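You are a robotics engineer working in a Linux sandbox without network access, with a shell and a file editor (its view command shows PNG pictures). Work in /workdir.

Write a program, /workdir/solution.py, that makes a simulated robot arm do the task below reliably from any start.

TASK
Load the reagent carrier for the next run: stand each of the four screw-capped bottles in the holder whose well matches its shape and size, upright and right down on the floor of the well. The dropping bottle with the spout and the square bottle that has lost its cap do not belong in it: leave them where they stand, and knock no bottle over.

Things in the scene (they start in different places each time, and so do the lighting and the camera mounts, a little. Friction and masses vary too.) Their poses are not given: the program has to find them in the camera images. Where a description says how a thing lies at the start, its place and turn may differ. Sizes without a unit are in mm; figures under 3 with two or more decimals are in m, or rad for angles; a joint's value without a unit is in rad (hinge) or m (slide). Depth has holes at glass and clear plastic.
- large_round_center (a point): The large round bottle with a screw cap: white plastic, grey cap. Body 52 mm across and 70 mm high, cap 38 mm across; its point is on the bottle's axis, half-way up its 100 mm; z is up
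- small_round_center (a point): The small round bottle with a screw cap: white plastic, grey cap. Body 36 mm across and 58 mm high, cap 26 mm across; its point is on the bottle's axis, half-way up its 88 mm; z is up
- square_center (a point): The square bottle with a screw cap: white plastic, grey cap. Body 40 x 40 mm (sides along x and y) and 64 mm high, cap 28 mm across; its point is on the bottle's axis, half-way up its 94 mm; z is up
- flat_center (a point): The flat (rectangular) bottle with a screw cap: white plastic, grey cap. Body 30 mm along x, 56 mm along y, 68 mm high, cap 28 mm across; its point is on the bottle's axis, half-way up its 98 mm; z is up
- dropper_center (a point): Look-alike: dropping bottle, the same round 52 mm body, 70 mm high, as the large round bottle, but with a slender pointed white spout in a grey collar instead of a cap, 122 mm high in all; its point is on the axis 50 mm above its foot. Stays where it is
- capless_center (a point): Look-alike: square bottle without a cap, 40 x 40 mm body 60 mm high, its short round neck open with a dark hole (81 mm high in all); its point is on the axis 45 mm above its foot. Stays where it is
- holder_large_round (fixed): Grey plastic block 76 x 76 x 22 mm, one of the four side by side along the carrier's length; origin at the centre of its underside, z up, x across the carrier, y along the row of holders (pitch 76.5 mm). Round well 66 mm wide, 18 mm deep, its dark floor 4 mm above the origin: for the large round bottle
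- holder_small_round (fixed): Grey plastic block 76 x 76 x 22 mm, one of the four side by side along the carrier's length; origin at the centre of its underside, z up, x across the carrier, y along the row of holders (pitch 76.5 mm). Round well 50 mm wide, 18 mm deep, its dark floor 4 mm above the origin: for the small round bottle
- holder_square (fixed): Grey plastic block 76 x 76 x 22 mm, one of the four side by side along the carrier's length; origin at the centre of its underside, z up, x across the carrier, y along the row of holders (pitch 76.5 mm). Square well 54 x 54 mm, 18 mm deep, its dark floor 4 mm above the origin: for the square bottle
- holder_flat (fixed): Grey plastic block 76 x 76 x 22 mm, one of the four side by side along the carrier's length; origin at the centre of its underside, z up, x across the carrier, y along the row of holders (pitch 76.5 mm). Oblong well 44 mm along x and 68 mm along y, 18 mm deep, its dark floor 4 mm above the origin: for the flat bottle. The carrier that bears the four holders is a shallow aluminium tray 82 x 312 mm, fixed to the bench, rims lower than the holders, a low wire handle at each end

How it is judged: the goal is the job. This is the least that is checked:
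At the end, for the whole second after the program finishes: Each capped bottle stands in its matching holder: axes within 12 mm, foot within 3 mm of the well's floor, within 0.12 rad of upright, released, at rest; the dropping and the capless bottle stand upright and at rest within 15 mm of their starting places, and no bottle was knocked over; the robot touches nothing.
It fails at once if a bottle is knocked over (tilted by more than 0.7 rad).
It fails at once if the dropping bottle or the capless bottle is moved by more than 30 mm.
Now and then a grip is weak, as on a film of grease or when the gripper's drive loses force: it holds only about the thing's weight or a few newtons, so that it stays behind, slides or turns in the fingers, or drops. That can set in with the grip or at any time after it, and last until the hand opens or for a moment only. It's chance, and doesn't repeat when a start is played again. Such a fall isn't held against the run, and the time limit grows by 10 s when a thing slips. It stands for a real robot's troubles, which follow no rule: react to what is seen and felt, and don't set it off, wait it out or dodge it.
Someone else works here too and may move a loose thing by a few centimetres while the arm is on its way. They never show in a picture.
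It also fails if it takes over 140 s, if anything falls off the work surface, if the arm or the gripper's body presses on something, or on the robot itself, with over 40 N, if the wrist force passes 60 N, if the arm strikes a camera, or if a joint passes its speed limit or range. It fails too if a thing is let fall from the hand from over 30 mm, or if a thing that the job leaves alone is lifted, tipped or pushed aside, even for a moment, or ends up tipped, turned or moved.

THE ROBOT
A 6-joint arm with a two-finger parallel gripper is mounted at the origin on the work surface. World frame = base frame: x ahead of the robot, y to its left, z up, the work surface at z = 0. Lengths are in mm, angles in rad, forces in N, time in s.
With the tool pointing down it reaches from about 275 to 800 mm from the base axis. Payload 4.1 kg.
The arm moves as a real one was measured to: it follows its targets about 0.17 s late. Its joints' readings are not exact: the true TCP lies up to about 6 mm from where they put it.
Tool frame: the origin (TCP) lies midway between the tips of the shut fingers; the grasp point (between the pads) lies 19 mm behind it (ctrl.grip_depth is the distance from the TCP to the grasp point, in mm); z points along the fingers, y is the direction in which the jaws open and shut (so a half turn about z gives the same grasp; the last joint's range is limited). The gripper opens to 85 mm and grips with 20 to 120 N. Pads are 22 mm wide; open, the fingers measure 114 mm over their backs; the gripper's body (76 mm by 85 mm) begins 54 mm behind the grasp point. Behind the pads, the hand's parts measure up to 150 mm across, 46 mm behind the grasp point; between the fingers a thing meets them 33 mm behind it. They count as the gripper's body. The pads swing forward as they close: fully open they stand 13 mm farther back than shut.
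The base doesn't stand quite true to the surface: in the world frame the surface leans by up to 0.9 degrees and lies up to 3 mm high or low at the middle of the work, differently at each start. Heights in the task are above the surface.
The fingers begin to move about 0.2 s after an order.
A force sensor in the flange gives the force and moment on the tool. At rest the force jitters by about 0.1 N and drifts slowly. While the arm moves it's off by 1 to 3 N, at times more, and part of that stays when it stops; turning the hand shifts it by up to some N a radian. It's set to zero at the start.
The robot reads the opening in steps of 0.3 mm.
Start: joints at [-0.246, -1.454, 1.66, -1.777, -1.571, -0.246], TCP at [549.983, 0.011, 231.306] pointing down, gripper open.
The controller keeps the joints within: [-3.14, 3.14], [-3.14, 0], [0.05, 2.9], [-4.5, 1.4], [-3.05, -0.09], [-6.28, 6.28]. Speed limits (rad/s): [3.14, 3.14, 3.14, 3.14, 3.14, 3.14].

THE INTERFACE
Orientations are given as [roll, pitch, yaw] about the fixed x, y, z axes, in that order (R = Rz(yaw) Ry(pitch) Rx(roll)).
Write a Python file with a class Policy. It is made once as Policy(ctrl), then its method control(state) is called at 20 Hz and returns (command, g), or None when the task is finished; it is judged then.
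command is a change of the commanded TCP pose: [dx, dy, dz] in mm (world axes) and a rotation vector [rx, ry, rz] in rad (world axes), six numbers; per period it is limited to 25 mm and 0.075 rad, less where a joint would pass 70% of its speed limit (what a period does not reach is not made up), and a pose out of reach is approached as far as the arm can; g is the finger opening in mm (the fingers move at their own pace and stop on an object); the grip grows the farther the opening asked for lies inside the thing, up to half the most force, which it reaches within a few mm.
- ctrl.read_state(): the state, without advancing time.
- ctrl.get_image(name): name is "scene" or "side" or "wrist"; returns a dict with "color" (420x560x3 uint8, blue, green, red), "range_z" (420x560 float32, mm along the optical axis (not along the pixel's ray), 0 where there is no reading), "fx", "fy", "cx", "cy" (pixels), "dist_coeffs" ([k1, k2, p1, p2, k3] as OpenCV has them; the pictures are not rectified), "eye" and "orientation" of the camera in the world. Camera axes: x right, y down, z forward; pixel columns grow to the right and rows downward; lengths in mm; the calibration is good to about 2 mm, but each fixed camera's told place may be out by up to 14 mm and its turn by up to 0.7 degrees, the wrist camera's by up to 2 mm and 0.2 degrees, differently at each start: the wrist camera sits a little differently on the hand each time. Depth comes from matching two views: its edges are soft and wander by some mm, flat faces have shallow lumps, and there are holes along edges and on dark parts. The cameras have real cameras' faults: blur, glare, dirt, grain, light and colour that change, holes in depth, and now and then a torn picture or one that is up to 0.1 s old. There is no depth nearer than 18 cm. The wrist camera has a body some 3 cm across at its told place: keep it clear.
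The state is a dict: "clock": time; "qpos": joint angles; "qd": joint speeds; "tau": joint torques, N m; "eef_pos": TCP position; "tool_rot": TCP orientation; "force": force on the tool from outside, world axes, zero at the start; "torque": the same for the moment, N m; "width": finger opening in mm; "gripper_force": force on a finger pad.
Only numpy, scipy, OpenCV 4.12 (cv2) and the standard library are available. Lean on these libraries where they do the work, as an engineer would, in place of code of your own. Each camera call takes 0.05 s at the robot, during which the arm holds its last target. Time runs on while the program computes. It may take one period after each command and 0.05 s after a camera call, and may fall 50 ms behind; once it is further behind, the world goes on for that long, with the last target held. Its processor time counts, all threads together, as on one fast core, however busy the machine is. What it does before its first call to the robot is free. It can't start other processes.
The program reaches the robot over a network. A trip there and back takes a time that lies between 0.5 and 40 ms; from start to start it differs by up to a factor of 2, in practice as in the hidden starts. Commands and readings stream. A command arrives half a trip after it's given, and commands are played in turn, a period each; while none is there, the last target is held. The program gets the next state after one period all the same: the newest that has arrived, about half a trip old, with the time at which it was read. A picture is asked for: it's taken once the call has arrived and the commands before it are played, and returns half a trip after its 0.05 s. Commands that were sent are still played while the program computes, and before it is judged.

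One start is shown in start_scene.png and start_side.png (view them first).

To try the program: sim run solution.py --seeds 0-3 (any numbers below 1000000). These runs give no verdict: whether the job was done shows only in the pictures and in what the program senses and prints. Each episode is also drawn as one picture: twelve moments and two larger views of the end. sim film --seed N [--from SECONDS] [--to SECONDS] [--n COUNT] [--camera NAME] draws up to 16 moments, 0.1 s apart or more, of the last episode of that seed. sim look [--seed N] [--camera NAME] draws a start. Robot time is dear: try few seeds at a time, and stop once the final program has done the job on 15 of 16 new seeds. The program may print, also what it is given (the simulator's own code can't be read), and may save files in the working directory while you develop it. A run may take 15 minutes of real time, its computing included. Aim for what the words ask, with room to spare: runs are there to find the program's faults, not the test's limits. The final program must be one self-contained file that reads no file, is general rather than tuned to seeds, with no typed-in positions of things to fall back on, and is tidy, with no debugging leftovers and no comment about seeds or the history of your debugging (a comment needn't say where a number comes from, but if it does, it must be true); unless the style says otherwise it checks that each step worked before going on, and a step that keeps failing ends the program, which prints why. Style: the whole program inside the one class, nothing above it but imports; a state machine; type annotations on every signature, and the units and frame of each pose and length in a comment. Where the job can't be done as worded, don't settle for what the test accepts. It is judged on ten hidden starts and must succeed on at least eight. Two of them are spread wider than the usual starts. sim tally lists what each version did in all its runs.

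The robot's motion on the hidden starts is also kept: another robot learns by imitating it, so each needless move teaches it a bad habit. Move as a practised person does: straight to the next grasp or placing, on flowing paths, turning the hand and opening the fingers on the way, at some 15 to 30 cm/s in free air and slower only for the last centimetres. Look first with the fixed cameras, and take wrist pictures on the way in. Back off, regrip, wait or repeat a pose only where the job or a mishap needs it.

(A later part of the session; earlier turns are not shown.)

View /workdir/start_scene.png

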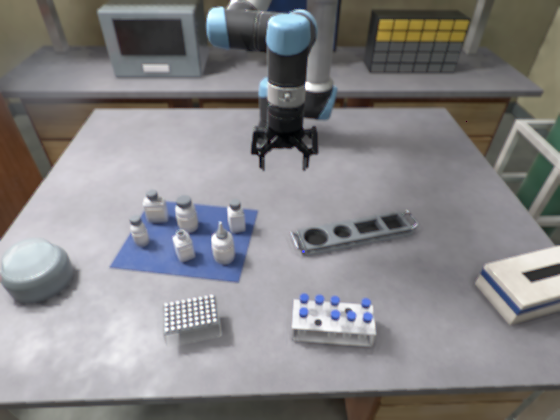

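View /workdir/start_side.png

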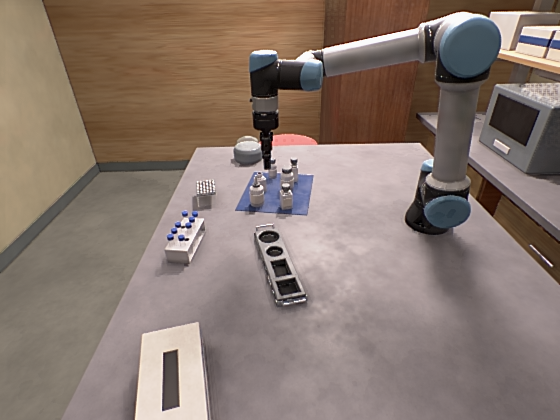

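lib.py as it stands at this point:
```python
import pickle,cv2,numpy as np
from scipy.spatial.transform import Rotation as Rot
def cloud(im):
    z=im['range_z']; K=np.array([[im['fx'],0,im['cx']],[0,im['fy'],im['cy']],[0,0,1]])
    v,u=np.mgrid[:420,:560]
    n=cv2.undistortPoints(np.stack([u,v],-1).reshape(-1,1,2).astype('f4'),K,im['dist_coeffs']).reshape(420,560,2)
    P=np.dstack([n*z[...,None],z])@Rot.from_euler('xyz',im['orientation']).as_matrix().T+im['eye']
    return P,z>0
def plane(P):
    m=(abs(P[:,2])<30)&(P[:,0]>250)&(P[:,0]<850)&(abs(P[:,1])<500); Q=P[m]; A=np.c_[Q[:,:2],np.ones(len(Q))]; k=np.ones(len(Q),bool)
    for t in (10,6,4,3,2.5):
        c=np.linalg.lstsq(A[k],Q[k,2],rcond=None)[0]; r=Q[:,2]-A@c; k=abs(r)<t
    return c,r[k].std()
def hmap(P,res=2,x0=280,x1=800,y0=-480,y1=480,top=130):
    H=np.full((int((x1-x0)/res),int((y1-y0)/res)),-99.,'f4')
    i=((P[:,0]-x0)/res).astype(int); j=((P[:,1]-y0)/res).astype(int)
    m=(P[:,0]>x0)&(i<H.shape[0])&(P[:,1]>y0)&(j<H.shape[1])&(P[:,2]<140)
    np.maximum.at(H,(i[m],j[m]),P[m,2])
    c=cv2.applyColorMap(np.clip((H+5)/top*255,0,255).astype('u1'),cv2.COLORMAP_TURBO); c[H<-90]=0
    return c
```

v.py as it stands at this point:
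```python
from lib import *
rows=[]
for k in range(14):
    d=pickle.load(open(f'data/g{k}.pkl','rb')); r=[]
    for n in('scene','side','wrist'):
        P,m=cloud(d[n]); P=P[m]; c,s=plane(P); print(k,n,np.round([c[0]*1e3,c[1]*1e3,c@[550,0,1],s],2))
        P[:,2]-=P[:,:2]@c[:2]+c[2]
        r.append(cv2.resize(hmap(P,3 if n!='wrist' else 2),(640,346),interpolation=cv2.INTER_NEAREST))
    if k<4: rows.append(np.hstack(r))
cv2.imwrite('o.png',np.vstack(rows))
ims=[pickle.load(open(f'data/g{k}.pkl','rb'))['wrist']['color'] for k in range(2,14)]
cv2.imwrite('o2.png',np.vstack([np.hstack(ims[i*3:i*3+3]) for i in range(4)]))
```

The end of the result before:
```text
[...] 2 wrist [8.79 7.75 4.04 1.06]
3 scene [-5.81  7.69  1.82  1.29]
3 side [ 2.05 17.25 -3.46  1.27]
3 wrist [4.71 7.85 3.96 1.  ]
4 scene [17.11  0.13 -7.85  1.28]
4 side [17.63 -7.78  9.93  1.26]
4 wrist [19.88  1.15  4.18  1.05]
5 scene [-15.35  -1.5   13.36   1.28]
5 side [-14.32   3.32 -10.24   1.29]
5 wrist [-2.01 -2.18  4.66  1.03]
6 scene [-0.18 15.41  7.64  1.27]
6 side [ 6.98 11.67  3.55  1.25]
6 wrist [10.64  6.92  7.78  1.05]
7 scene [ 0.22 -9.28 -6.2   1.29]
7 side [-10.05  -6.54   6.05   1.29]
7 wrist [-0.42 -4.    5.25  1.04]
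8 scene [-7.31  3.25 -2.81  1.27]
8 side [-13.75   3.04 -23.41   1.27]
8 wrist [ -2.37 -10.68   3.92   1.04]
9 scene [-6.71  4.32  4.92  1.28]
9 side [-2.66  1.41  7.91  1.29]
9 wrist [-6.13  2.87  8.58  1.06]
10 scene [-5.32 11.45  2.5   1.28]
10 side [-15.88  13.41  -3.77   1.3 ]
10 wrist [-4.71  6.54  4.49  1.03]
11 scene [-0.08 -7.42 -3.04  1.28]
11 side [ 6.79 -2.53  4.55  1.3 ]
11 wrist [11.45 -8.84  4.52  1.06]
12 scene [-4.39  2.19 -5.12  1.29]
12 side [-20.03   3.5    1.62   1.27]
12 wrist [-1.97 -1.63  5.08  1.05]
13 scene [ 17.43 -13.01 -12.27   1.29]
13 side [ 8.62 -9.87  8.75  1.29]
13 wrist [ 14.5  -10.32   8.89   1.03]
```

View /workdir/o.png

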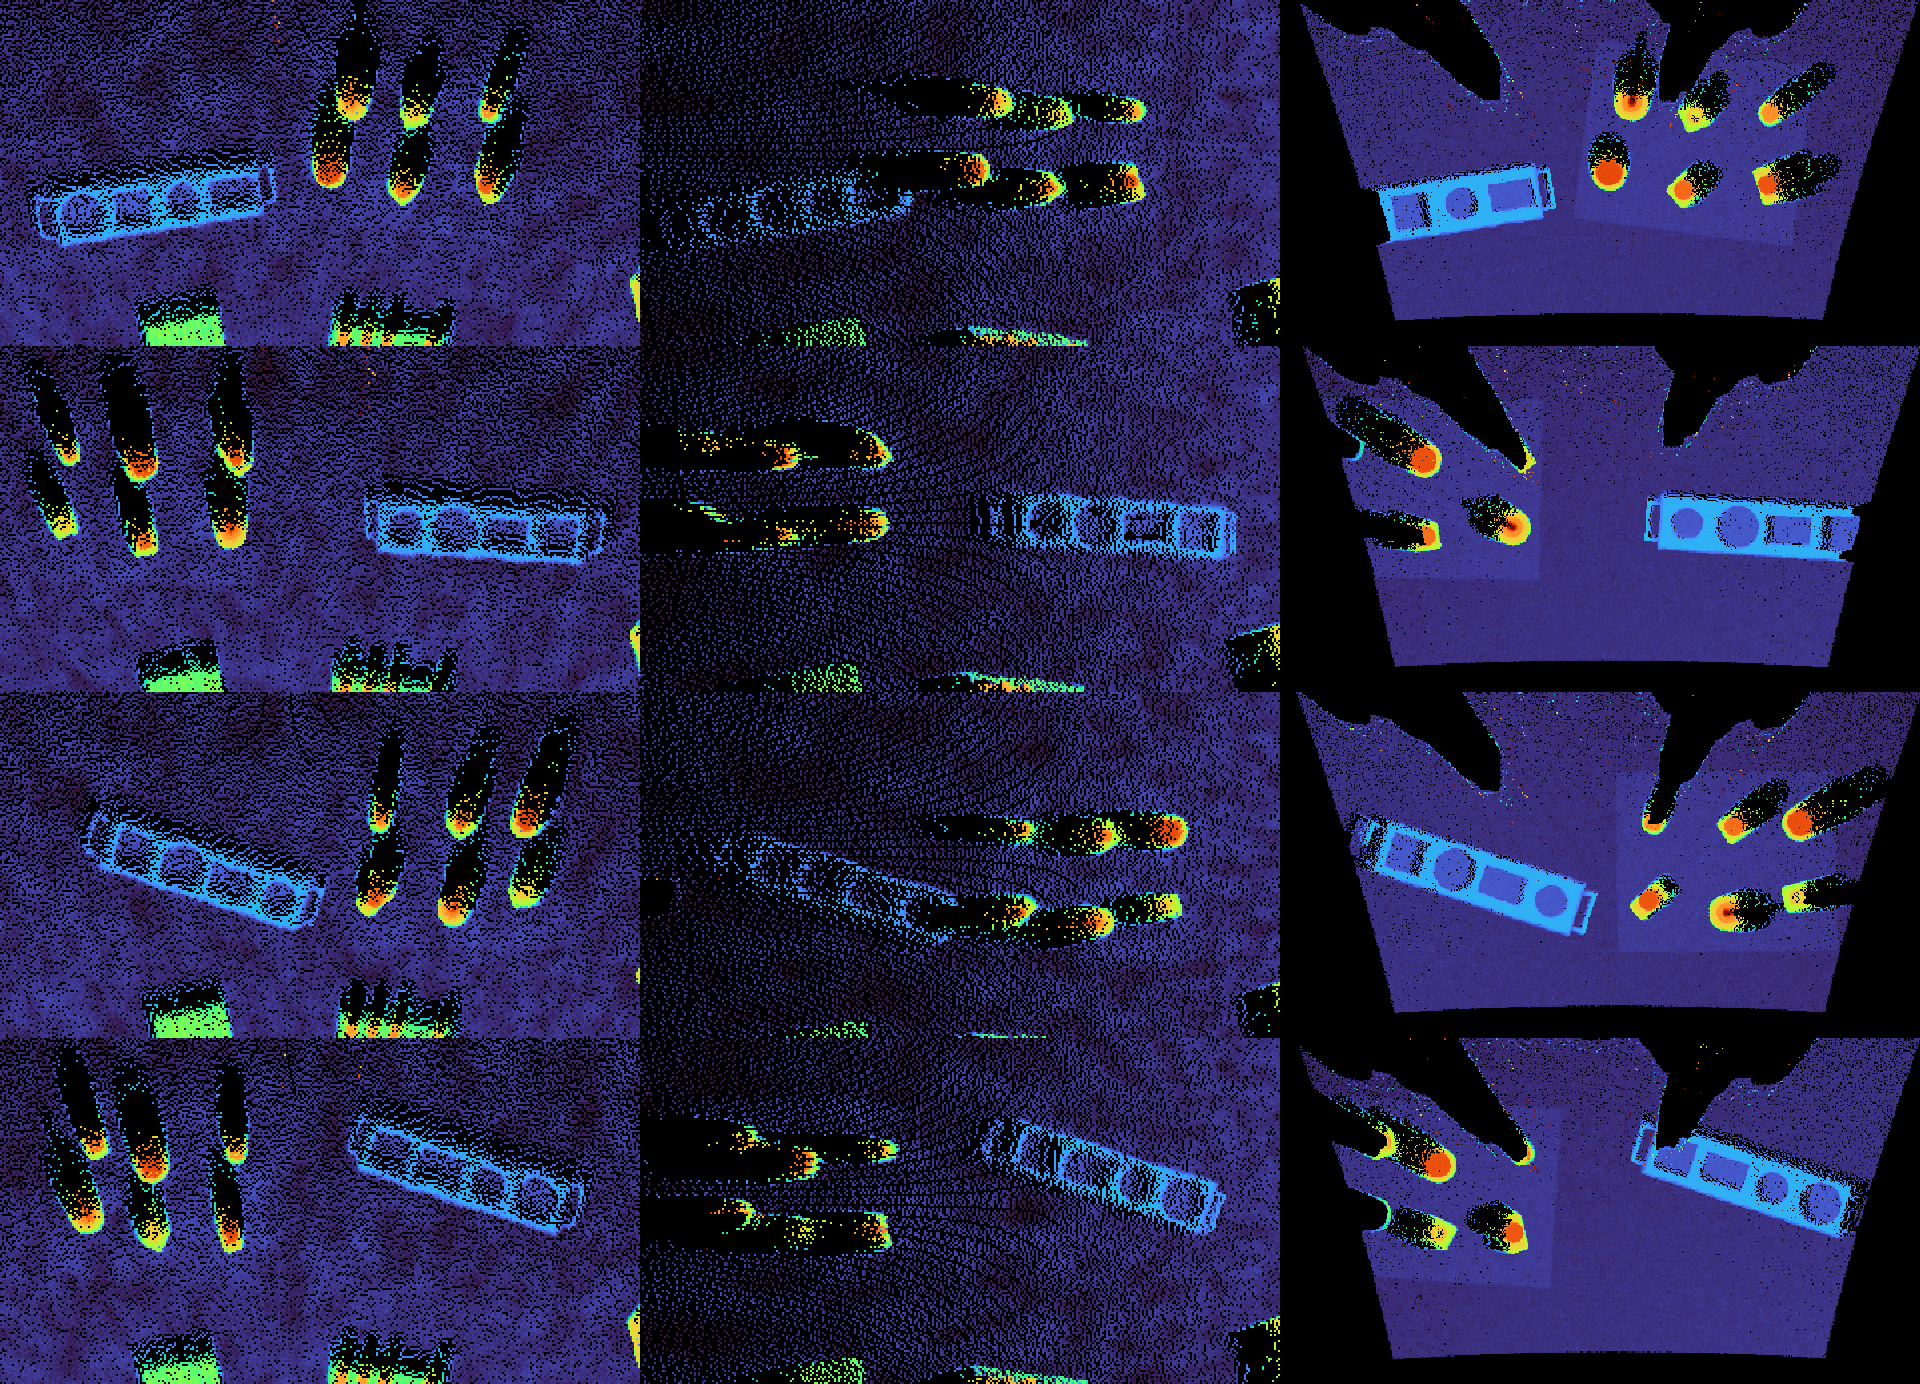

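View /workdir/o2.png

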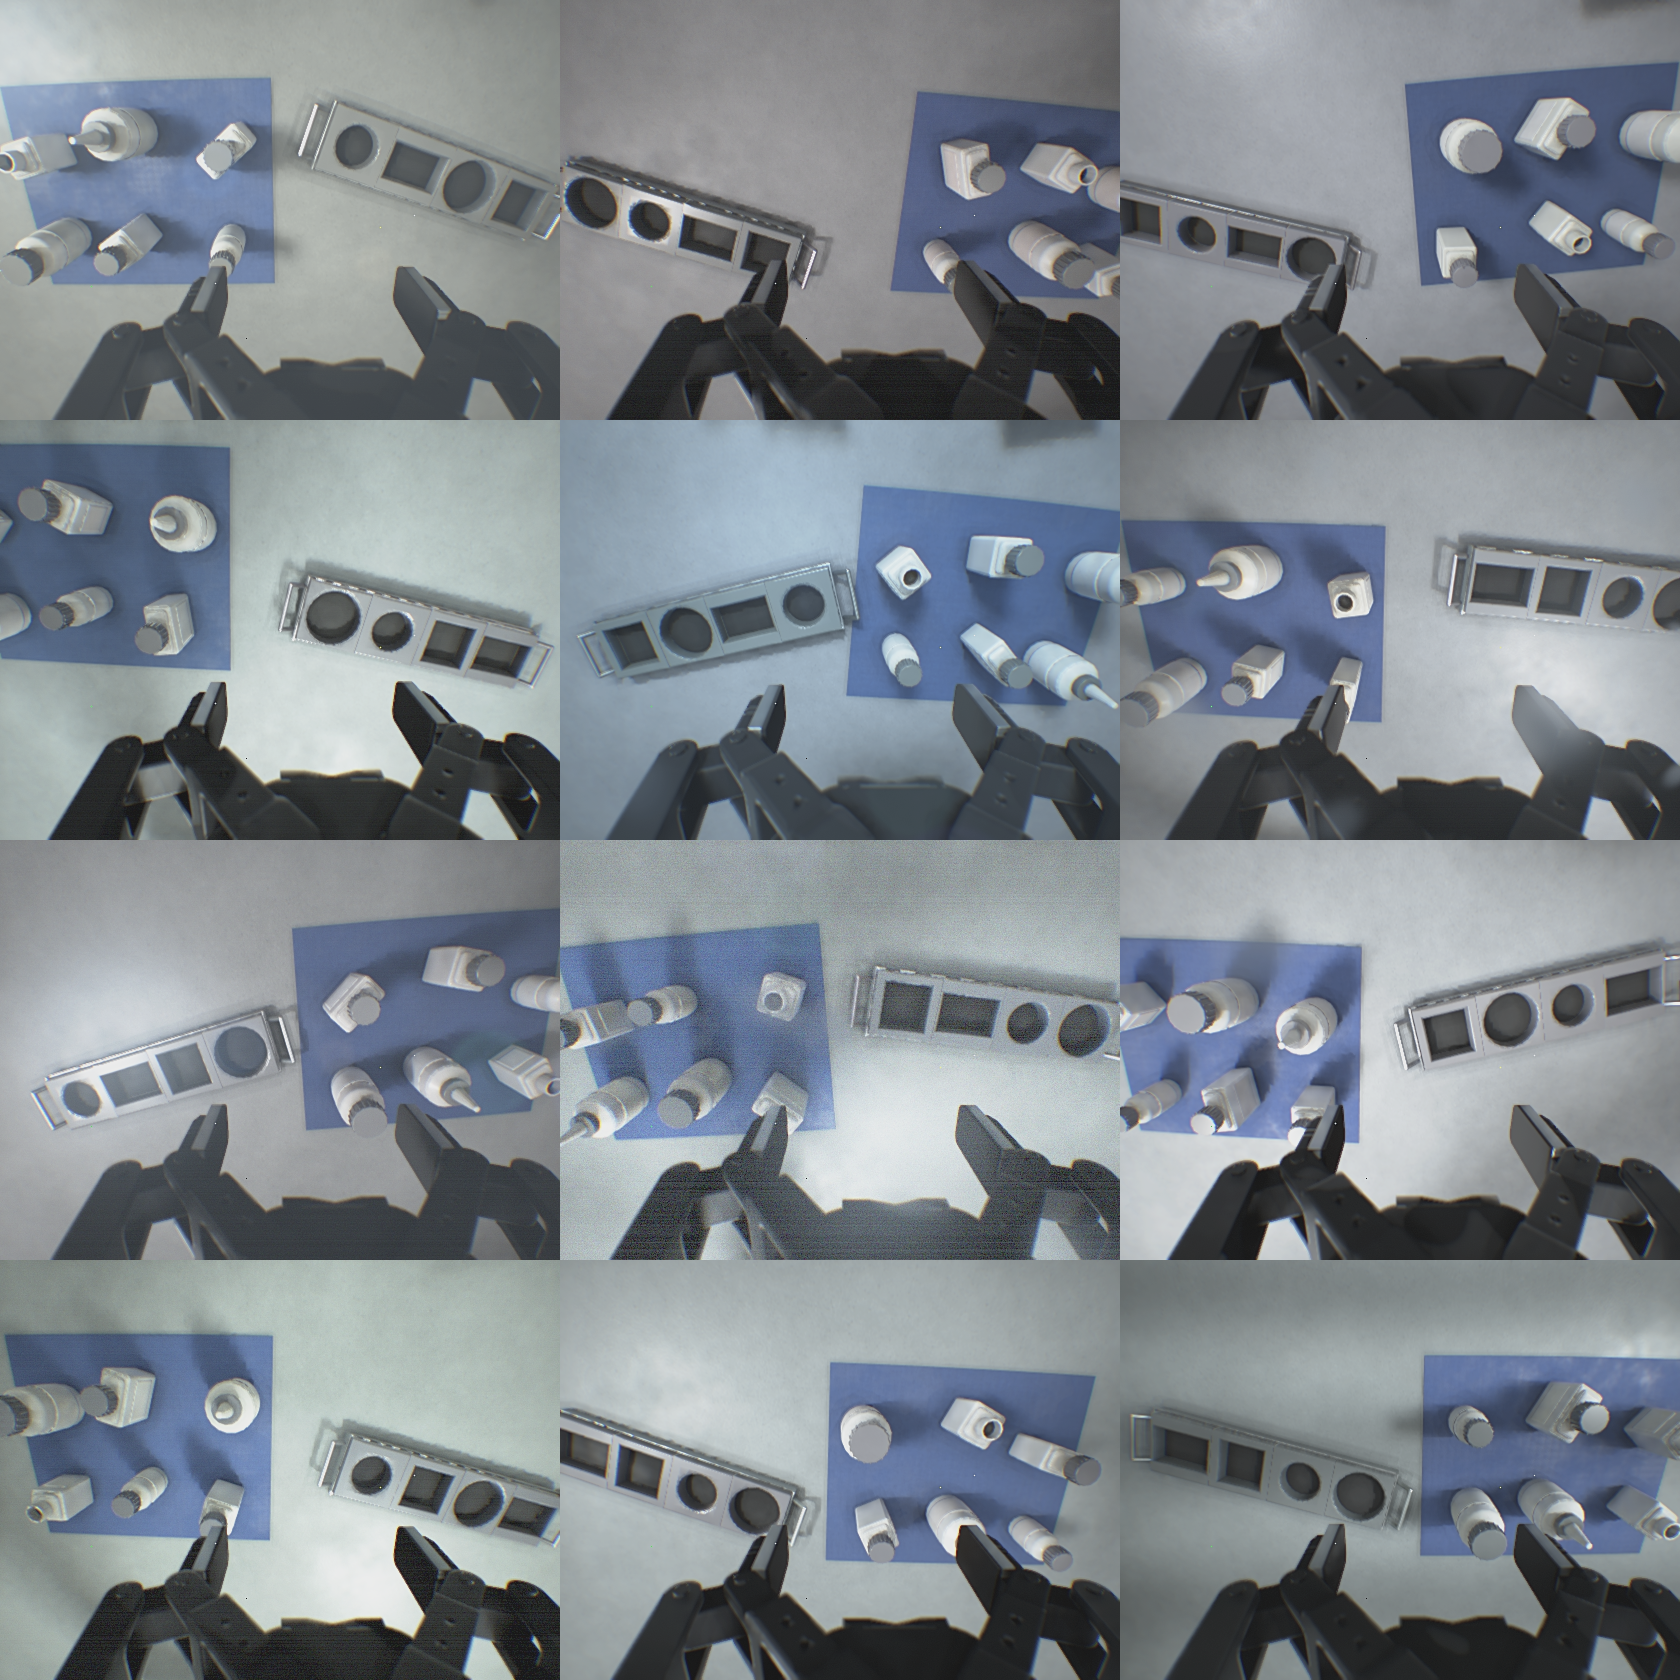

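```bash
cd /workdir; cat > v.py <<'E'
from lib import *
from scipy import ndimage as ni
rows=[]
for k in (0,2,6,11):
    d=pickle.load(open(f'data/g{k}.pkl','rb'))
    P,m=cloud(d['wrist']); P=P[m]; c,s=plane(P); P[:,2]-=P[:,:2]@c[:2]+c[2]
    print(k,np.histogram(P[:,2],np.arange(-3,32,1))[0])
    Q=P[(P[:,2]>35)&(P[:,2]<130)]
    G=np.zeros((400,500),int); i=(Q[:,0]/3).astype(int); j=(Q[:,1]/3+250).astype(int); np.add.at(G,(i,j),1)
    L,n=ni.label(ni.binary_dilation(G>=3)); r=[]
    for l in range(1,n+1):
        B=Q[L[i,j]==l]
        if len(B)<500 or len(r)==6: continue
        top=np.percentile(B[:,2],97); T=B[B[:,2]>top-3]; ctr=T[:,:2].mean(0); print(ctr.round(),np.median(T[:,2]).round(1),len(B))
        B=P[np.hypot(*(P[:,:2]-ctr).T)<50]; rr=np.hypot(*(B[:,:2]-ctr).T)
        im=np.full((420,300,3),255,'u1')
        for h in range(0,130,10): cv2.line(im,(0,400-h*3),(300,400-h*3),(200,200,200))
        for h in range(0,50,10): cv2.line(im,(h*6,0),(h*6,420),(200,200,200))
        for a,b in zip(rr,B[:,2]): cv2.circle(im,(int(a*6),int(400-b*3)),1,(0,0,200),-1)
        r.append(im)
    while len(r)<6:r.append(np.zeros((420,300,3),'u1'))
    rows.append(np.hstack(r))
cv2.imwrite('o.png',np.vstack(rows))
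a=pickle.load(open('data/g6.pkl','rb'))['wrist']['color'];b=pickle.load(open('data/g5.pkl','rb'))['wrist']['color']
cv2.imwrite('o2.png',cv2.resize(np.vstack([a[90:300],b[20:270]]),None,fx=3,fy=3,interpolation=cv2.INTER_CUBIC))
E
python3 v.py
```

View /workdir/o.png

View /workdir/o2.png

```text
0 [ 3634 27666 57989 41283 21066  8470  1411   343   446  1285  1968  1075
   467   395   400   458   414   324   364   375   355   357   316   355
   410   484  1022  2522  2280   593   153   161   121   112]
[434.  48.] 116.2 1969
[450. 254.] 89.5 1376
[453. 142.] 79.8 1387
[540.  13.] 101.9 2160
[557. 250.] 99.8 2851
[565. 124.] 95.8 1787
2 [ 4725 27104 52973 41743 22450  7499  1187   385   553  1887  2612  1369
   537   430   424   352   380   380   396   437   394   399   396   407
   503   593  1353  3024  2397   573   209   185   129    95]
[476. 299.] 101.1 2903
[482. 200.] 95.1 1757
[480.  77.] 89.4 915
[588. 294.] 79.7 1954
[593.  72.] 99.6 1639
[611. 188.] 116.4 2884
6 [ 4503 25266 52418 44844 23164  6536  1006   418   610  1903  2515  1173
   481   438   461   549   426   404   416   367   367   376   357   450
   469   658  1522  3072  2091   456   223   189   152   124]
[ 470. -263.] 114.5 2451
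[ 493. -171.] 99.0 1839
[490. -58.] 88.9 1152
[ 582. -276.] 74.1 1470
[590. -54.] 79.8 1542
[ 607. -159.] 95.0 2247
11 [ 4332 27550 54906 42533 22416  7678  1215   357   471  1274  2151  1160
   508   393   400   458   420   412   367   406   383   401   406   402
   461   585  1328  2623  1728   399   173   160   110   125]
[480.  91.] 95.0 1257
[485. 295.] 79.0 1524
[497. 184.] 88.5 1253
[592. 280.] 100.5 2993
[598.  67.] 117.4 2176
[608. 188.] 98.6 2633
```

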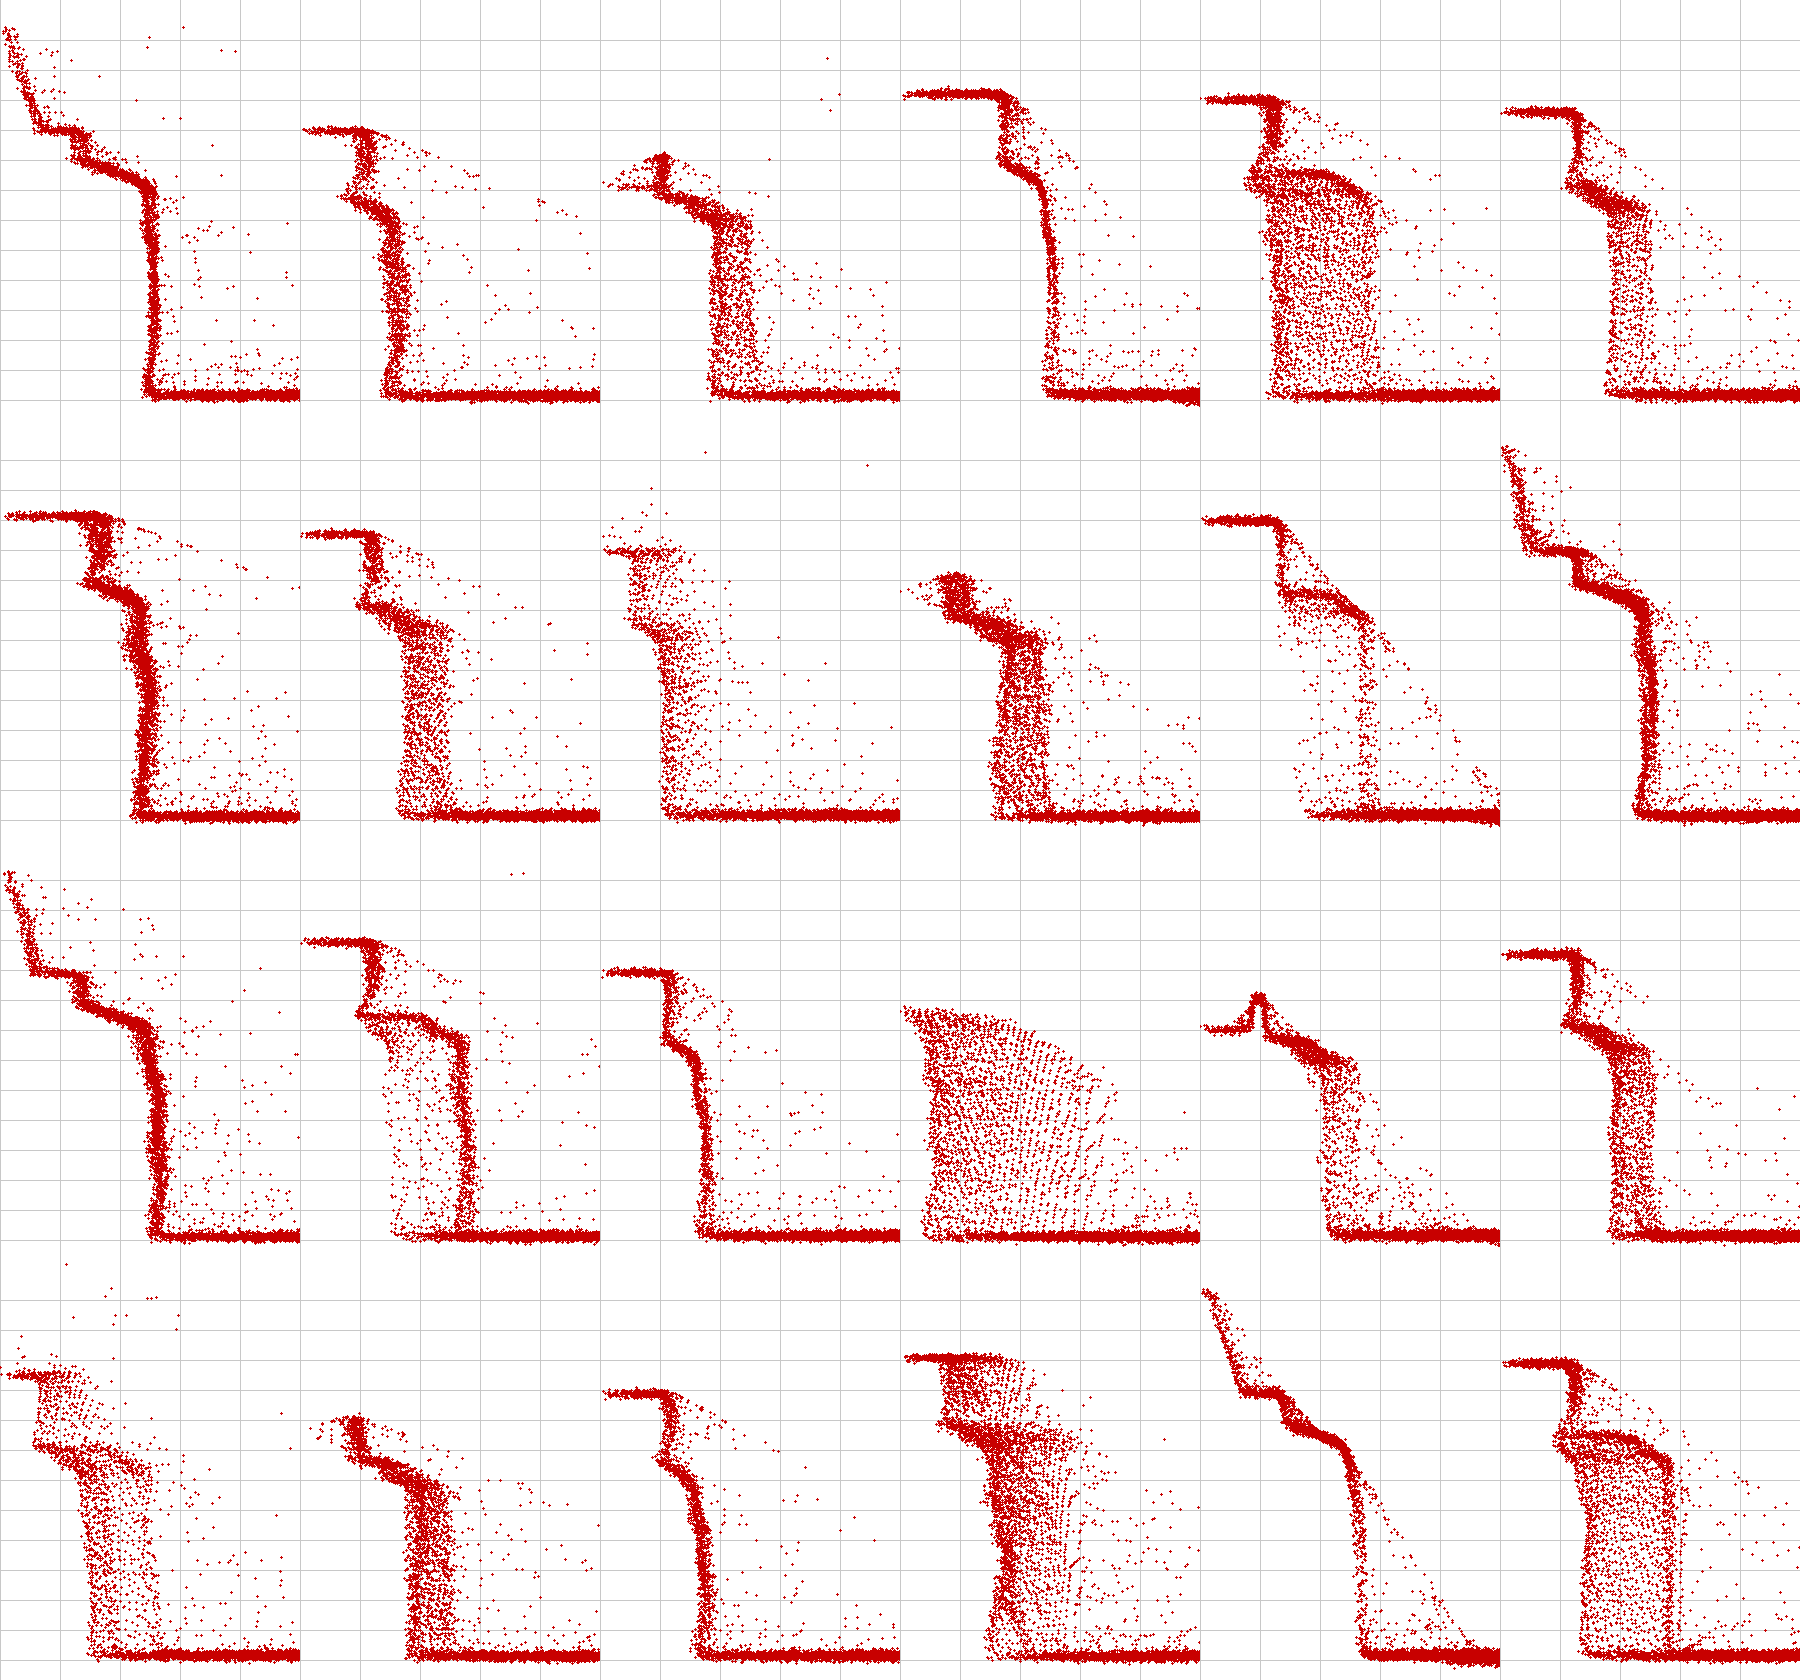

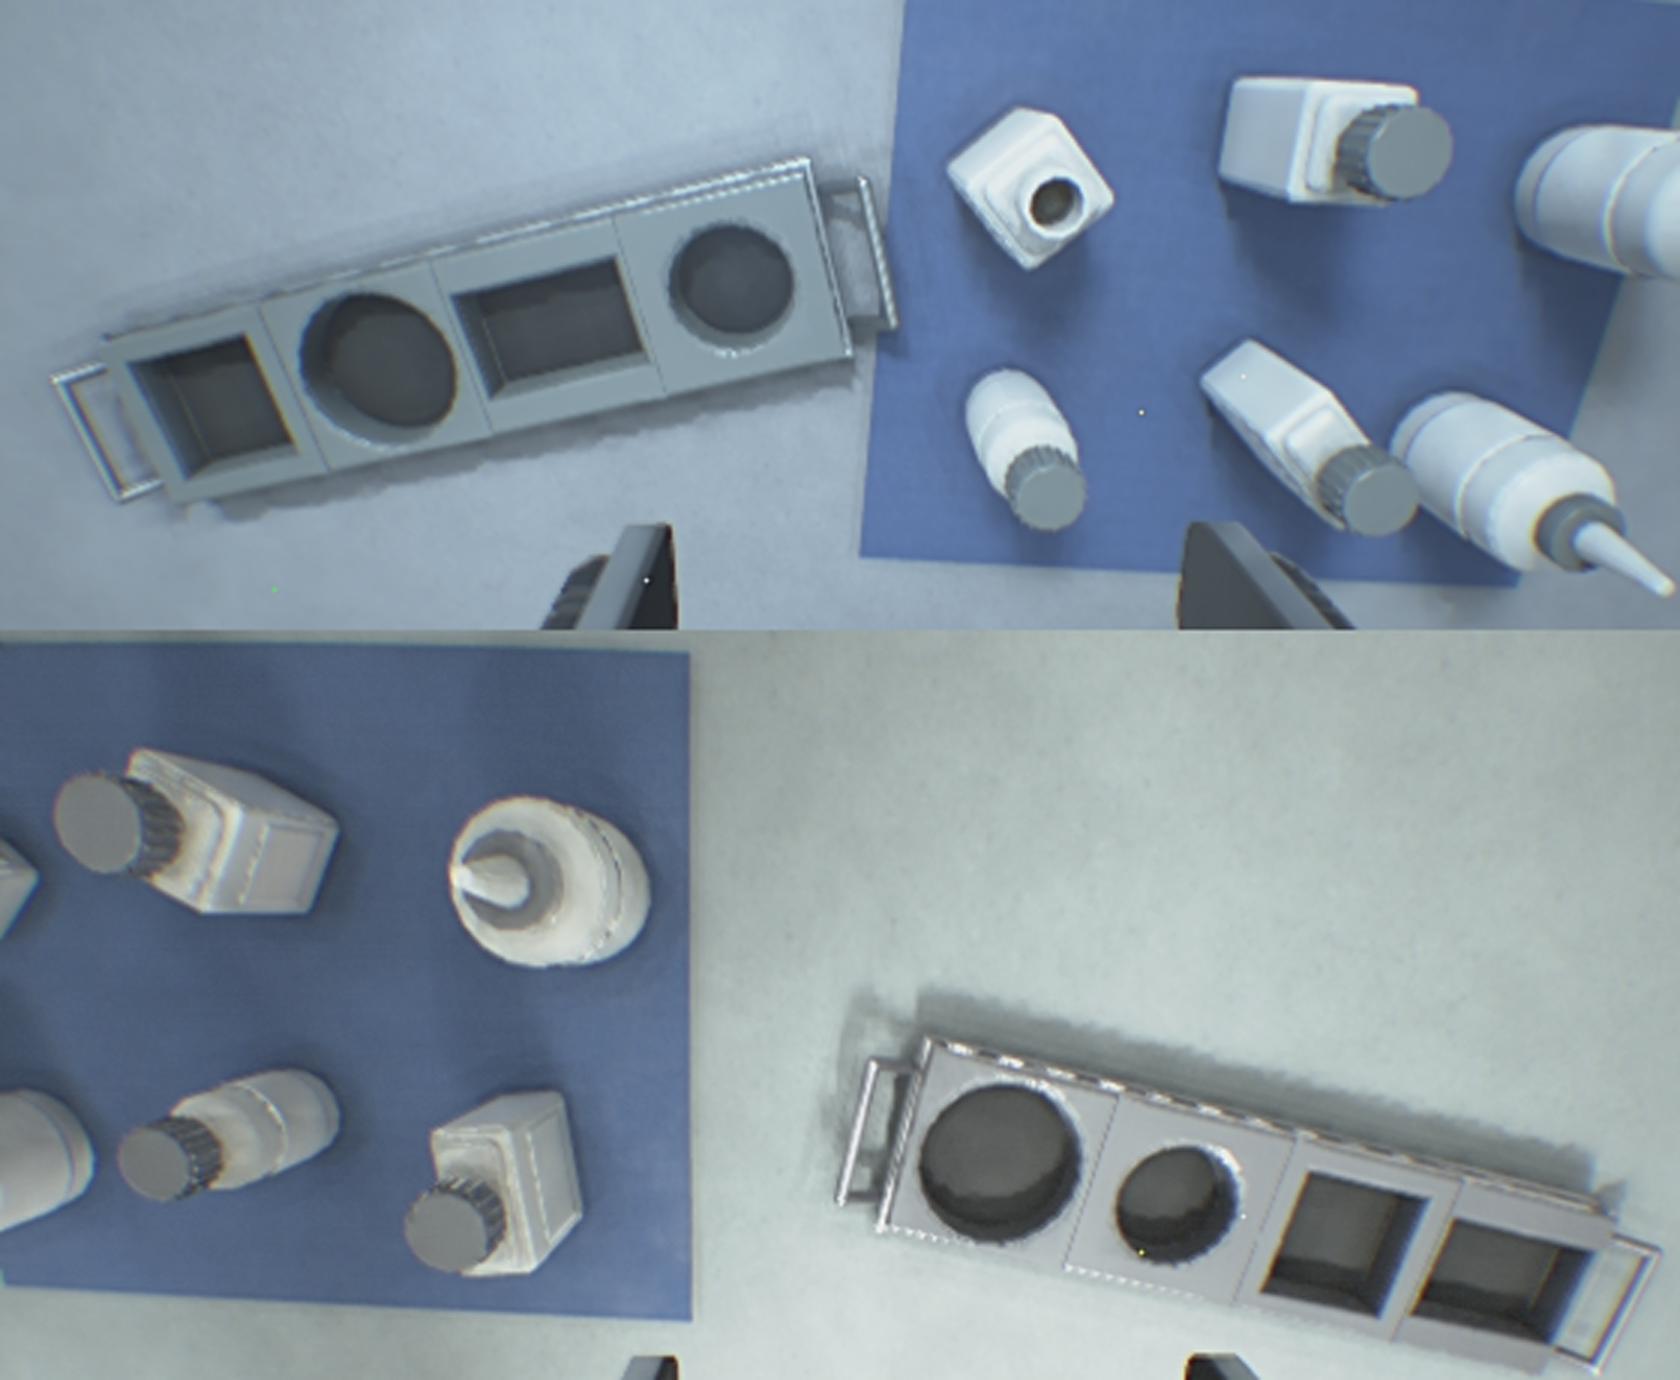

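```bash
cd /workdir; cat > exp.py <<'E'
import numpy as np, pickle, os
class Policy:
    def __init__(s, ctrl):
        s.c=ctrl; s.g=s.run(); s.log=[]; s.ims=[]
    def pic(s):
        im=s.c.get_image('wrist'); im['st']=s.c.read_state(); im['cmd']=s.p.copy(); s.ims.append(im)
    def go(s,t,v,g,every=0):
        d=np.array(t,float)-s.p; n=int(np.linalg.norm(d)/v*20)+1
        for i in range(n):
            if every and i%every==every-1: s.pic()
            yield d/n,g
    def hold(s,n,g):
        for i in range(n): yield np.zeros(3),g
    def run(s):
        s.pic()
        yield from s.go([550,-200,180],200,85,8)
        yield from s.hold(12,85); s.pic()
        yield from s.go([550,200,180],200,55,8)
        yield from s.hold(12,55); s.pic()
        yield from s.go([340,0,180],200,0)
        yield from s.hold(12,0); s.pic()
        yield from s.go([340,0,70],200,0)
        yield from s.hold(12,0); s.pic()
        yield from s.go([340,0,18],100,0)
        yield from s.hold(12,0); f=s.st['force'][2]
        while s.st['force'][2]-f<3: yield np.array([0,0,-.5]),0
        yield from s.hold(12,0)
        yield from s.go([340,0,40],100,0)
    def control(s, st):
        s.st=st
        if not s.log: s.p=st['eef_pos'].copy()
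        try: d,g=next(s.g)
        except StopIteration:
            pickle.dump((s.log,s.ims),open(f'data/e{len(os.listdir("data"))}.pkl','wb')); return None
        s.p=s.p+d; s.log.append((st,s.p.copy(),g))
        return np.r_[d,0,0,0],g
E
sim run exp.py --seeds 0-2; cat > v.py <<'E'
from lib import *
import glob
np.set_printoptions(suppress=True,precision=2,linewidth=150)
for n,f in enumerate(sorted(glob.glob('data/e*.pkl'))):
    log,ims=pickle.load(open(f,'rb'))
    if n==0:
        for st,p,g in log[:75]: print(round(st['clock'],3),p,st['eef_pos'],st['force'],st['width'])
    k=[i for i,l in enumerate(log) if l[0]['force'][2]-log[i-8][0]['force'][2]>3][-1]
    for st,p,g in log[-24:-12]: print(round(st['clock'],3),p,st['eef_pos'],st['force'],st['width'])
    for im in ims:
        P,m=cloud(im); P=P[m]; P=P[P[:,0]>250]; c,s=plane(P); print(round(im['st']['clock'],3),im['cmd'],im['st']['eef_pos'],im['eye']-[78.62,16.22,143.41],c[:2]*1e3,round(c@[340,0,1],2),round(c@[550,0,1],2))
E
python3 v.py
```

```text
seed 0: ran (12.84 s)
  peaks (forces smoothed over 0.04 s; joint_speed as a share of its limit): {'wrist_N': 39.25, 'joint_speed': 0.23}
seed 1: stopped at 10.95 s: the force at the wrist passed 60 N (10.95 s)
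  peaks (forces smoothed over 0.04 s; joint_speed as a share of its limit): {'wrist_N': 63.04, 'joint_speed': 0.21}
seed 2: stopped at 11.27 s: the force at the wrist passed 60 N (11.27 s)
  peaks (forces smoothed over 0.04 s; joint_speed as a share of its limit): {'wrist_N': 63.09, 'joint_speed': 0.21}
seed 0 drawn, picture: /workdir/pics/film_17_0.png
seed 1 drawn, picture: /workdir/pics/film_17_1.png
seed 2 drawn, picture: /workdir/pics/film_17_2.png
3 run
0.0 [549.98  -9.51 228.86] [549.98   0.01 231.3 ] [0. 0. 0.] 85.488
0.1 [549.98 -19.04 226.42] [549.99  -0.08 231.3 ] [-0.01  0.54  0.17] 85.488
0.15 [549.98 -28.56 223.97] [550.04  -1.57 230.97] [-0.52  2.12  0.55] 85.488
0.2 [549.98 -38.08 221.53] [550.09  -5.76 229.93] [-1.56  2.09 -0.54] 85.488
0.25 [549.98 -47.61 219.09] [550.14 -12.1  228.28] [ 0.04  1.15 -0.19] 85.488
0.3 [549.99 -57.13 216.64] [550.19 -19.82 226.27] [-1.21  0.35  0.67] 84.86399999999999
0.35 [549.99 -66.66 214.2 ] [550.23 -28.34 224.07] [-0.24  2.2   0.88] 84.86399999999999
0.4 [549.99 -76.18 211.76] [550.26 -37.31 221.75] [-0.64  0.4   0.63] 84.86399999999999
0.508 [549.99 -85.71 209.32] [550.18 -55.45 217.01] [-0.78  0.04 -0.62] 84.86399999999999
0.558 [549.99 -95.23 206.87] [550.17 -61.79 215.42] [-0.93  1.49 -0.6 ] 84.86399999999999
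0.608 [ 549.99 -104.76  204.43] [550.2  -68.84 213.67] [-0.28  0.81  0.48] 84.86399999999999
0.658 [ 549.99 -114.28  201.99] [550.23 -76.79 211.66] [-0.71  1.28  0.22] 84.86399999999999
0.708 [ 549.99 -123.8   199.54] [550.26 -85.4  209.41] [-1.32  0.44  0.12] 84.86399999999999
0.758 [ 549.99 -133.33  197.1 ] [550.28 -94.41 207.08] [-1.8  -0.27  0.23] 84.86399999999999
0.808 [ 549.99 -142.85  194.66] [ 550.3  -103.65  204.74] [-0.85 -0.1  -0.11] 84.86399999999999
0.858 [ 550.   -152.38  192.21] [ 550.31 -113.02  202.34] [ 0.39 -1.13 -0.22] 84.86399999999999
0.958 [ 550.   -161.9   189.77] [ 550.21 -130.44  197.8 ] [-0.73 -0.35 -0.77] 84.86399999999999
1.008 [ 550.   -171.43  187.33] [ 550.19 -137.25  196.07] [ 0.14  1.11 -0.6 ] 84.86399999999999
1.058 [ 550.   -180.95  184.89] [ 550.22 -144.6   194.24] [-0.52  1.35 -0.07] 84.86399999999999
1.108 [ 550.   -190.48  182.44] [ 550.25 -152.74  192.18] [-0.01  1.29 -0.89] 84.86399999999999
1.158 [ 550. -200.  180.] [ 550.28 -161.45  189.95] [-0.18  0.44  0.22] 84.86399999999999
1.208 [ 550. -200.  180.] [ 550.29 -170.52  187.63] [ 0.5   1.13 -0.44] 84.86399999999999
1.258 [ 550. -200.  180.] [ 550.31 -179.73  185.27] [-0.22 -0.13  0.25] 84.86399999999999
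1.308 [ 550. -200.  180.] [ 550.2  -187.62  183.15] [-1.53 -0.3  -0.7 ] 84.86399999999999
1.358 [ 550. -200.  180.] [ 550.08 -192.89  181.79] [-0.58  0.13 -0.82] 84.86399999999999
1.408 [ 550. -200.  180.] [ 550.01 -196.04  180.93] [ 0.07  1.06 -0.99] 84.86399999999999
1.458 [ 550. -200.  180.] [ 549.98 -197.82  180.47] [ 0.16  0.09 -0.8 ] 84.86399999999999
1.508 [ 550. -200.  180.] [ 549.98 -198.81  180.24] [ 0.33  0.71 -0.52] 84.86399999999999
1.558 [ 550. -200.  180.] [ 549.99 -199.35  180.12] [-0.59  0.46 -0.34] 84.86399999999999
1.608 [ 550. -200.  180.] [ 549.99 -199.65  180.07] [-0.13  0.9  -0.15] 84.86399999999999
1.658 [ 550. -200.  180.] [ 550.   -199.81  180.04] [ 0.28  0.84 -0.25] 84.86399999999999
1.708 [ 550. -200.  180.] [ 550.   -199.9   180.02] [ 0.04  0.88 -0.23] 84.86399999999999
1.758 [ 550. -200.  180.] [ 550.   -199.95  180.01] [ 0.18  0.65 -0.52] 84.86399999999999
1.808 [ 550. -190.  180.] [ 550.   -199.97  180.01] [ 0.2   1.01 -0.5 ] 84.86399999999999
1.917 [ 550. -180.  180.] [ 550.03 -199.86  180.01] [ 0.4   0.12 -0.35] 84.86399999999999
1.967 [ 550. -170.  180.] [ 550.01 -198.35  179.97] [ 0.51 -0.87 -0.5 ] 84.86399999999999
2.017 [ 550. -160.  180.] [ 549.99 -193.95  179.88] [-0.77 -0.91 -0.25] 84.86399999999999
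2.067 [ 550. -150.  180.] [ 550.06 -187.29  179.9 ] [-0.47 -1.64 -1.22] 84.86399999999999
2.117 [ 550. -140.  180.] [ 550.13 -179.16  179.94] [-1.07 -0.69  0.03] 79.55999999999999
2.167 [ 550. -130.  180.] [ 550.2  -170.18  179.97] [-0.62 -0.13 -0.68] 72.696
2.217 [ 550. -120.  180.] [ 550.25 -160.75  179.99] [-1.78 -0.94 -0.6 ] 65.83200000000001
2.317 [ 550. -110.  180.] [ 550.26 -142.79  180.05] [-0.29  1.06  0.45] 55.224000000000004
2.367 [ 550. -100.  180.] [ 550.24 -135.73  180.06] [-0.98 -0.83 -1.21] 54.912
2.417 [550. -90. 180.] [ 550.23 -128.06  180.04] [-0.19 -0.52 -0.34] 54.912
2.467 [550. -80. 180.] [ 550.24 -119.52  180.02] [-0.11 -0.11 -0.27] 54.912
2.517 [550. -70. 180.] [ 550.26 -110.38  180.01] [-0.56 -0.62 -0.27] 54.912
2.567 [550. -60. 180.] [ 550.29 -100.86  180.01] [ 0.28 -0.42  0.11] 54.912
2.617 [550. -50. 180.] [550.31 -91.12 180.02] [-0.2  -0.01 -0.33] 54.912
2.667 [550. -40. 180.] [550.32 -81.26 180.02] [-0.5   0.26 -0.61] 54.912
2.775 [550. -30. 180.] [550.3  -61.85 180.09] [-0.16  1.15 -1.23] 54.912
2.825 [550. -20. 180.] [550.23 -55.14 180.05] [-0.52 -0.61  0.33] 54.912
2.875 [550. -10. 180.] [550.22 -47.72 180.02] [ 0.22 -0.84 -0.67] 54.912
2.925 [550.   0. 180.] [550.24 -39.34 180.  ] [ 0.82 -0.61 -0.84] 54.912
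2.975 [550.  10. 180.] [550.26 -30.29 180.  ] [-0.06 -0.08 -0.55] 54.912
3.025 [550.  20. 180.] [550.29 -20.83 180.  ] [-0.02 -1.25  0.36] 54.912
3.075 [550.  30. 180.] [550.3  -11.13 180.01] [-0.08  0.47  0.02] 54.912
3.125 [550.  40. 180.] [550.32  -1.29 180.01] [-0.26 -0.59 -1.11] 54.912
3.225 [550.  50. 180.] [550.27  17.   180.03] [-0.34 -0.35  0.81] 54.912
3.275 [550.  60. 180.] [550.23  24.14 180.03] [-0.45 -0.2   0.37] 54.912
3.325 [550.  70. 180.] [550.23  31.86 180.01] [ 0.33 -1.35 -0.6 ] 54.912
3.375 [550.  80. 180.] [550.25  40.4  180.01] [-0.6  -0.9  -0.57] 54.912
3.425 [550.  90. 180.] [550.28  49.55 180.01] [-0.68 -0.77 -0.22] 54.912
3.475 [550. 100. 180.] [550.29  59.07 180.02] [-0.39 -0.04 -0.51] 54.912
3.525 [550. 110. 180.] [550.3   68.8  180.01] [ 0.33  0.12 -1.06] 54.912
3.575 [550. 120. 180.] [550.32  78.65 180.02] [-0.36 -0.3  -0.73] 54.912
3.683 [550. 130. 180.] [550.25  98.06 180.03] [-0.26  0.85 -0.16] 54.912
3.733 [550. 140. 180.] [550.2  104.79 180.02] [-0.18 -0.23 -0.91] 54.912
3.783 [550. 150. 180.] [550.21 112.23 180.01] [-0.22 -1.19  0.27] 54.912
3.833 [550. 160. 180.] [550.24 120.59 180.02] [-0.13 -0.86  0.24] 54.912
3.883 [550. 170. 180.] [550.28 129.63 179.95] [ 0.75 -0.68 -0.54] 54.912
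3.933 [550. 180. 180.] [550.3  139.09 180.  ] [-1.44  0.41 -1.1 ] 54.912
3.983 [550. 190. 180.] [550.32 148.79 180.02] [-0.92  0.24  0.53] 54.912
4.033 [550. 200. 180.] [550.33 158.62 180.03] [-1.04  0.17  0.19] 54.912
4.133 [550. 200. 180.] [550.27 176.91 180.04] [ 0.04 -1.19 -0.27] 54.912
4.183 [550. 200. 180.] [550.22 184.01 180.02] [-0.32 -0.47 -0.76] 54.912
10.342 [340.   -0.    6.5] [340.01  -0.     8.58] [-0.2  -0.17  0.22] 0.0
10.392 [340.  -0.   6.] [340.01  -0.     8.08] [-0.29  0.34 -0.27] 0.0
10.442 [340.   -0.    5.5] [340.01  -0.01   7.58] [-0.34  0.67  0.35] 0.0
10.492 [340.  -0.   5.] [340.    -0.     7.08] [-0.49  0.41  0.61] 0.0
10.542 [340.  -0.   5.] [340.13  -0.06   6.69] [-4.61  1.87 13.31] -0.0
10.592 [340.  -0.   5.] [340.26  -0.12   6.36] [-8.68  3.41 24.33] -0.0
10.642 [340.  -0.   5.] [340.36  -0.16   6.1 ] [-11.66   3.57  31.  ] -0.0
10.692 [340.  -0.   5.] [340.43  -0.19   5.94] [-12.79   4.48  34.58] -0.0
10.742 [340.  -0.   5.] [340.47  -0.2    5.84] [-13.46   4.41  35.94] -0.0
10.792 [340.  -0.   5.] [340.5   -0.21   5.78] [-14.04   4.51  36.44] -0.0
10.842 [340.  -0.   5.] [340.51  -0.21   5.75] [-13.86   4.74  36.85] -0.0
10.892 [340.  -0.   5.] [340.52  -0.22   5.73] [-14.1    4.65  37.38] -0.0
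0.05 [549.98   0.01 231.3 ] [549.99   0.01 231.31] [549.98   0.01 231.3 ] [4.32 9.54] 6.03 6.93
0.458 [549.99 -66.66 214.2 ] [550.27 -47.95 219.02] [550.24 -38.81 221.37] [3.97 9.64] 6.22 7.05
0.908 [ 549.99 -142.85  194.66] [ 550.31 -122.4   199.94] [ 550.3  -113.    202.34] [3.54 9.3 ] 6.33 7.07
1.867 [ 550. -200.  180.] [ 550.   -199.99  180.01] [ 550.   -199.97  180.01] [3.29 8.12] 6.43 7.12
2.267 [ 550. -130.  180.] [ 550.27 -151.11  180.  ] [ 550.25 -160.77  179.99] [3.25 8.67] 6.43 7.11
2.725 [550. -50. 180.] [550.33 -69.84 180.03] [550.32 -81.27 180.02] [3.49 9.8 ] 6.45 7.19
3.175 [550.  30. 180.] [550.33   8.56 180.01] [550.32  -1.29 180.01] [ 3.82 10.19] 6.42 7.22
3.633 [550. 110. 180.] [550.33  90.07 180.03] [550.32  78.65 180.02] [3.69 9.77] 6.39 7.17
4.083 [550. 190. 180.] [550.34 168.47 180.05] [550.33 158.62 180.04] [3.32 9.72] 6.4 7.1
4.792 [550. 200. 180.] [550.   199.99 180.  ] [550.   199.98 180.  ] [3.25 9.81] 6.58 7.26
6.892 [340.  -0. 180.] [340.02   0.01 180.01] [340.03   0.02 180.01] [10.09 10.62] 5.95 8.07
8.092 [340.  -0.  70.] [340.    -0.    70.02] [340.     0.    70.03] [11.05 11.45] 6.2 8.53
```

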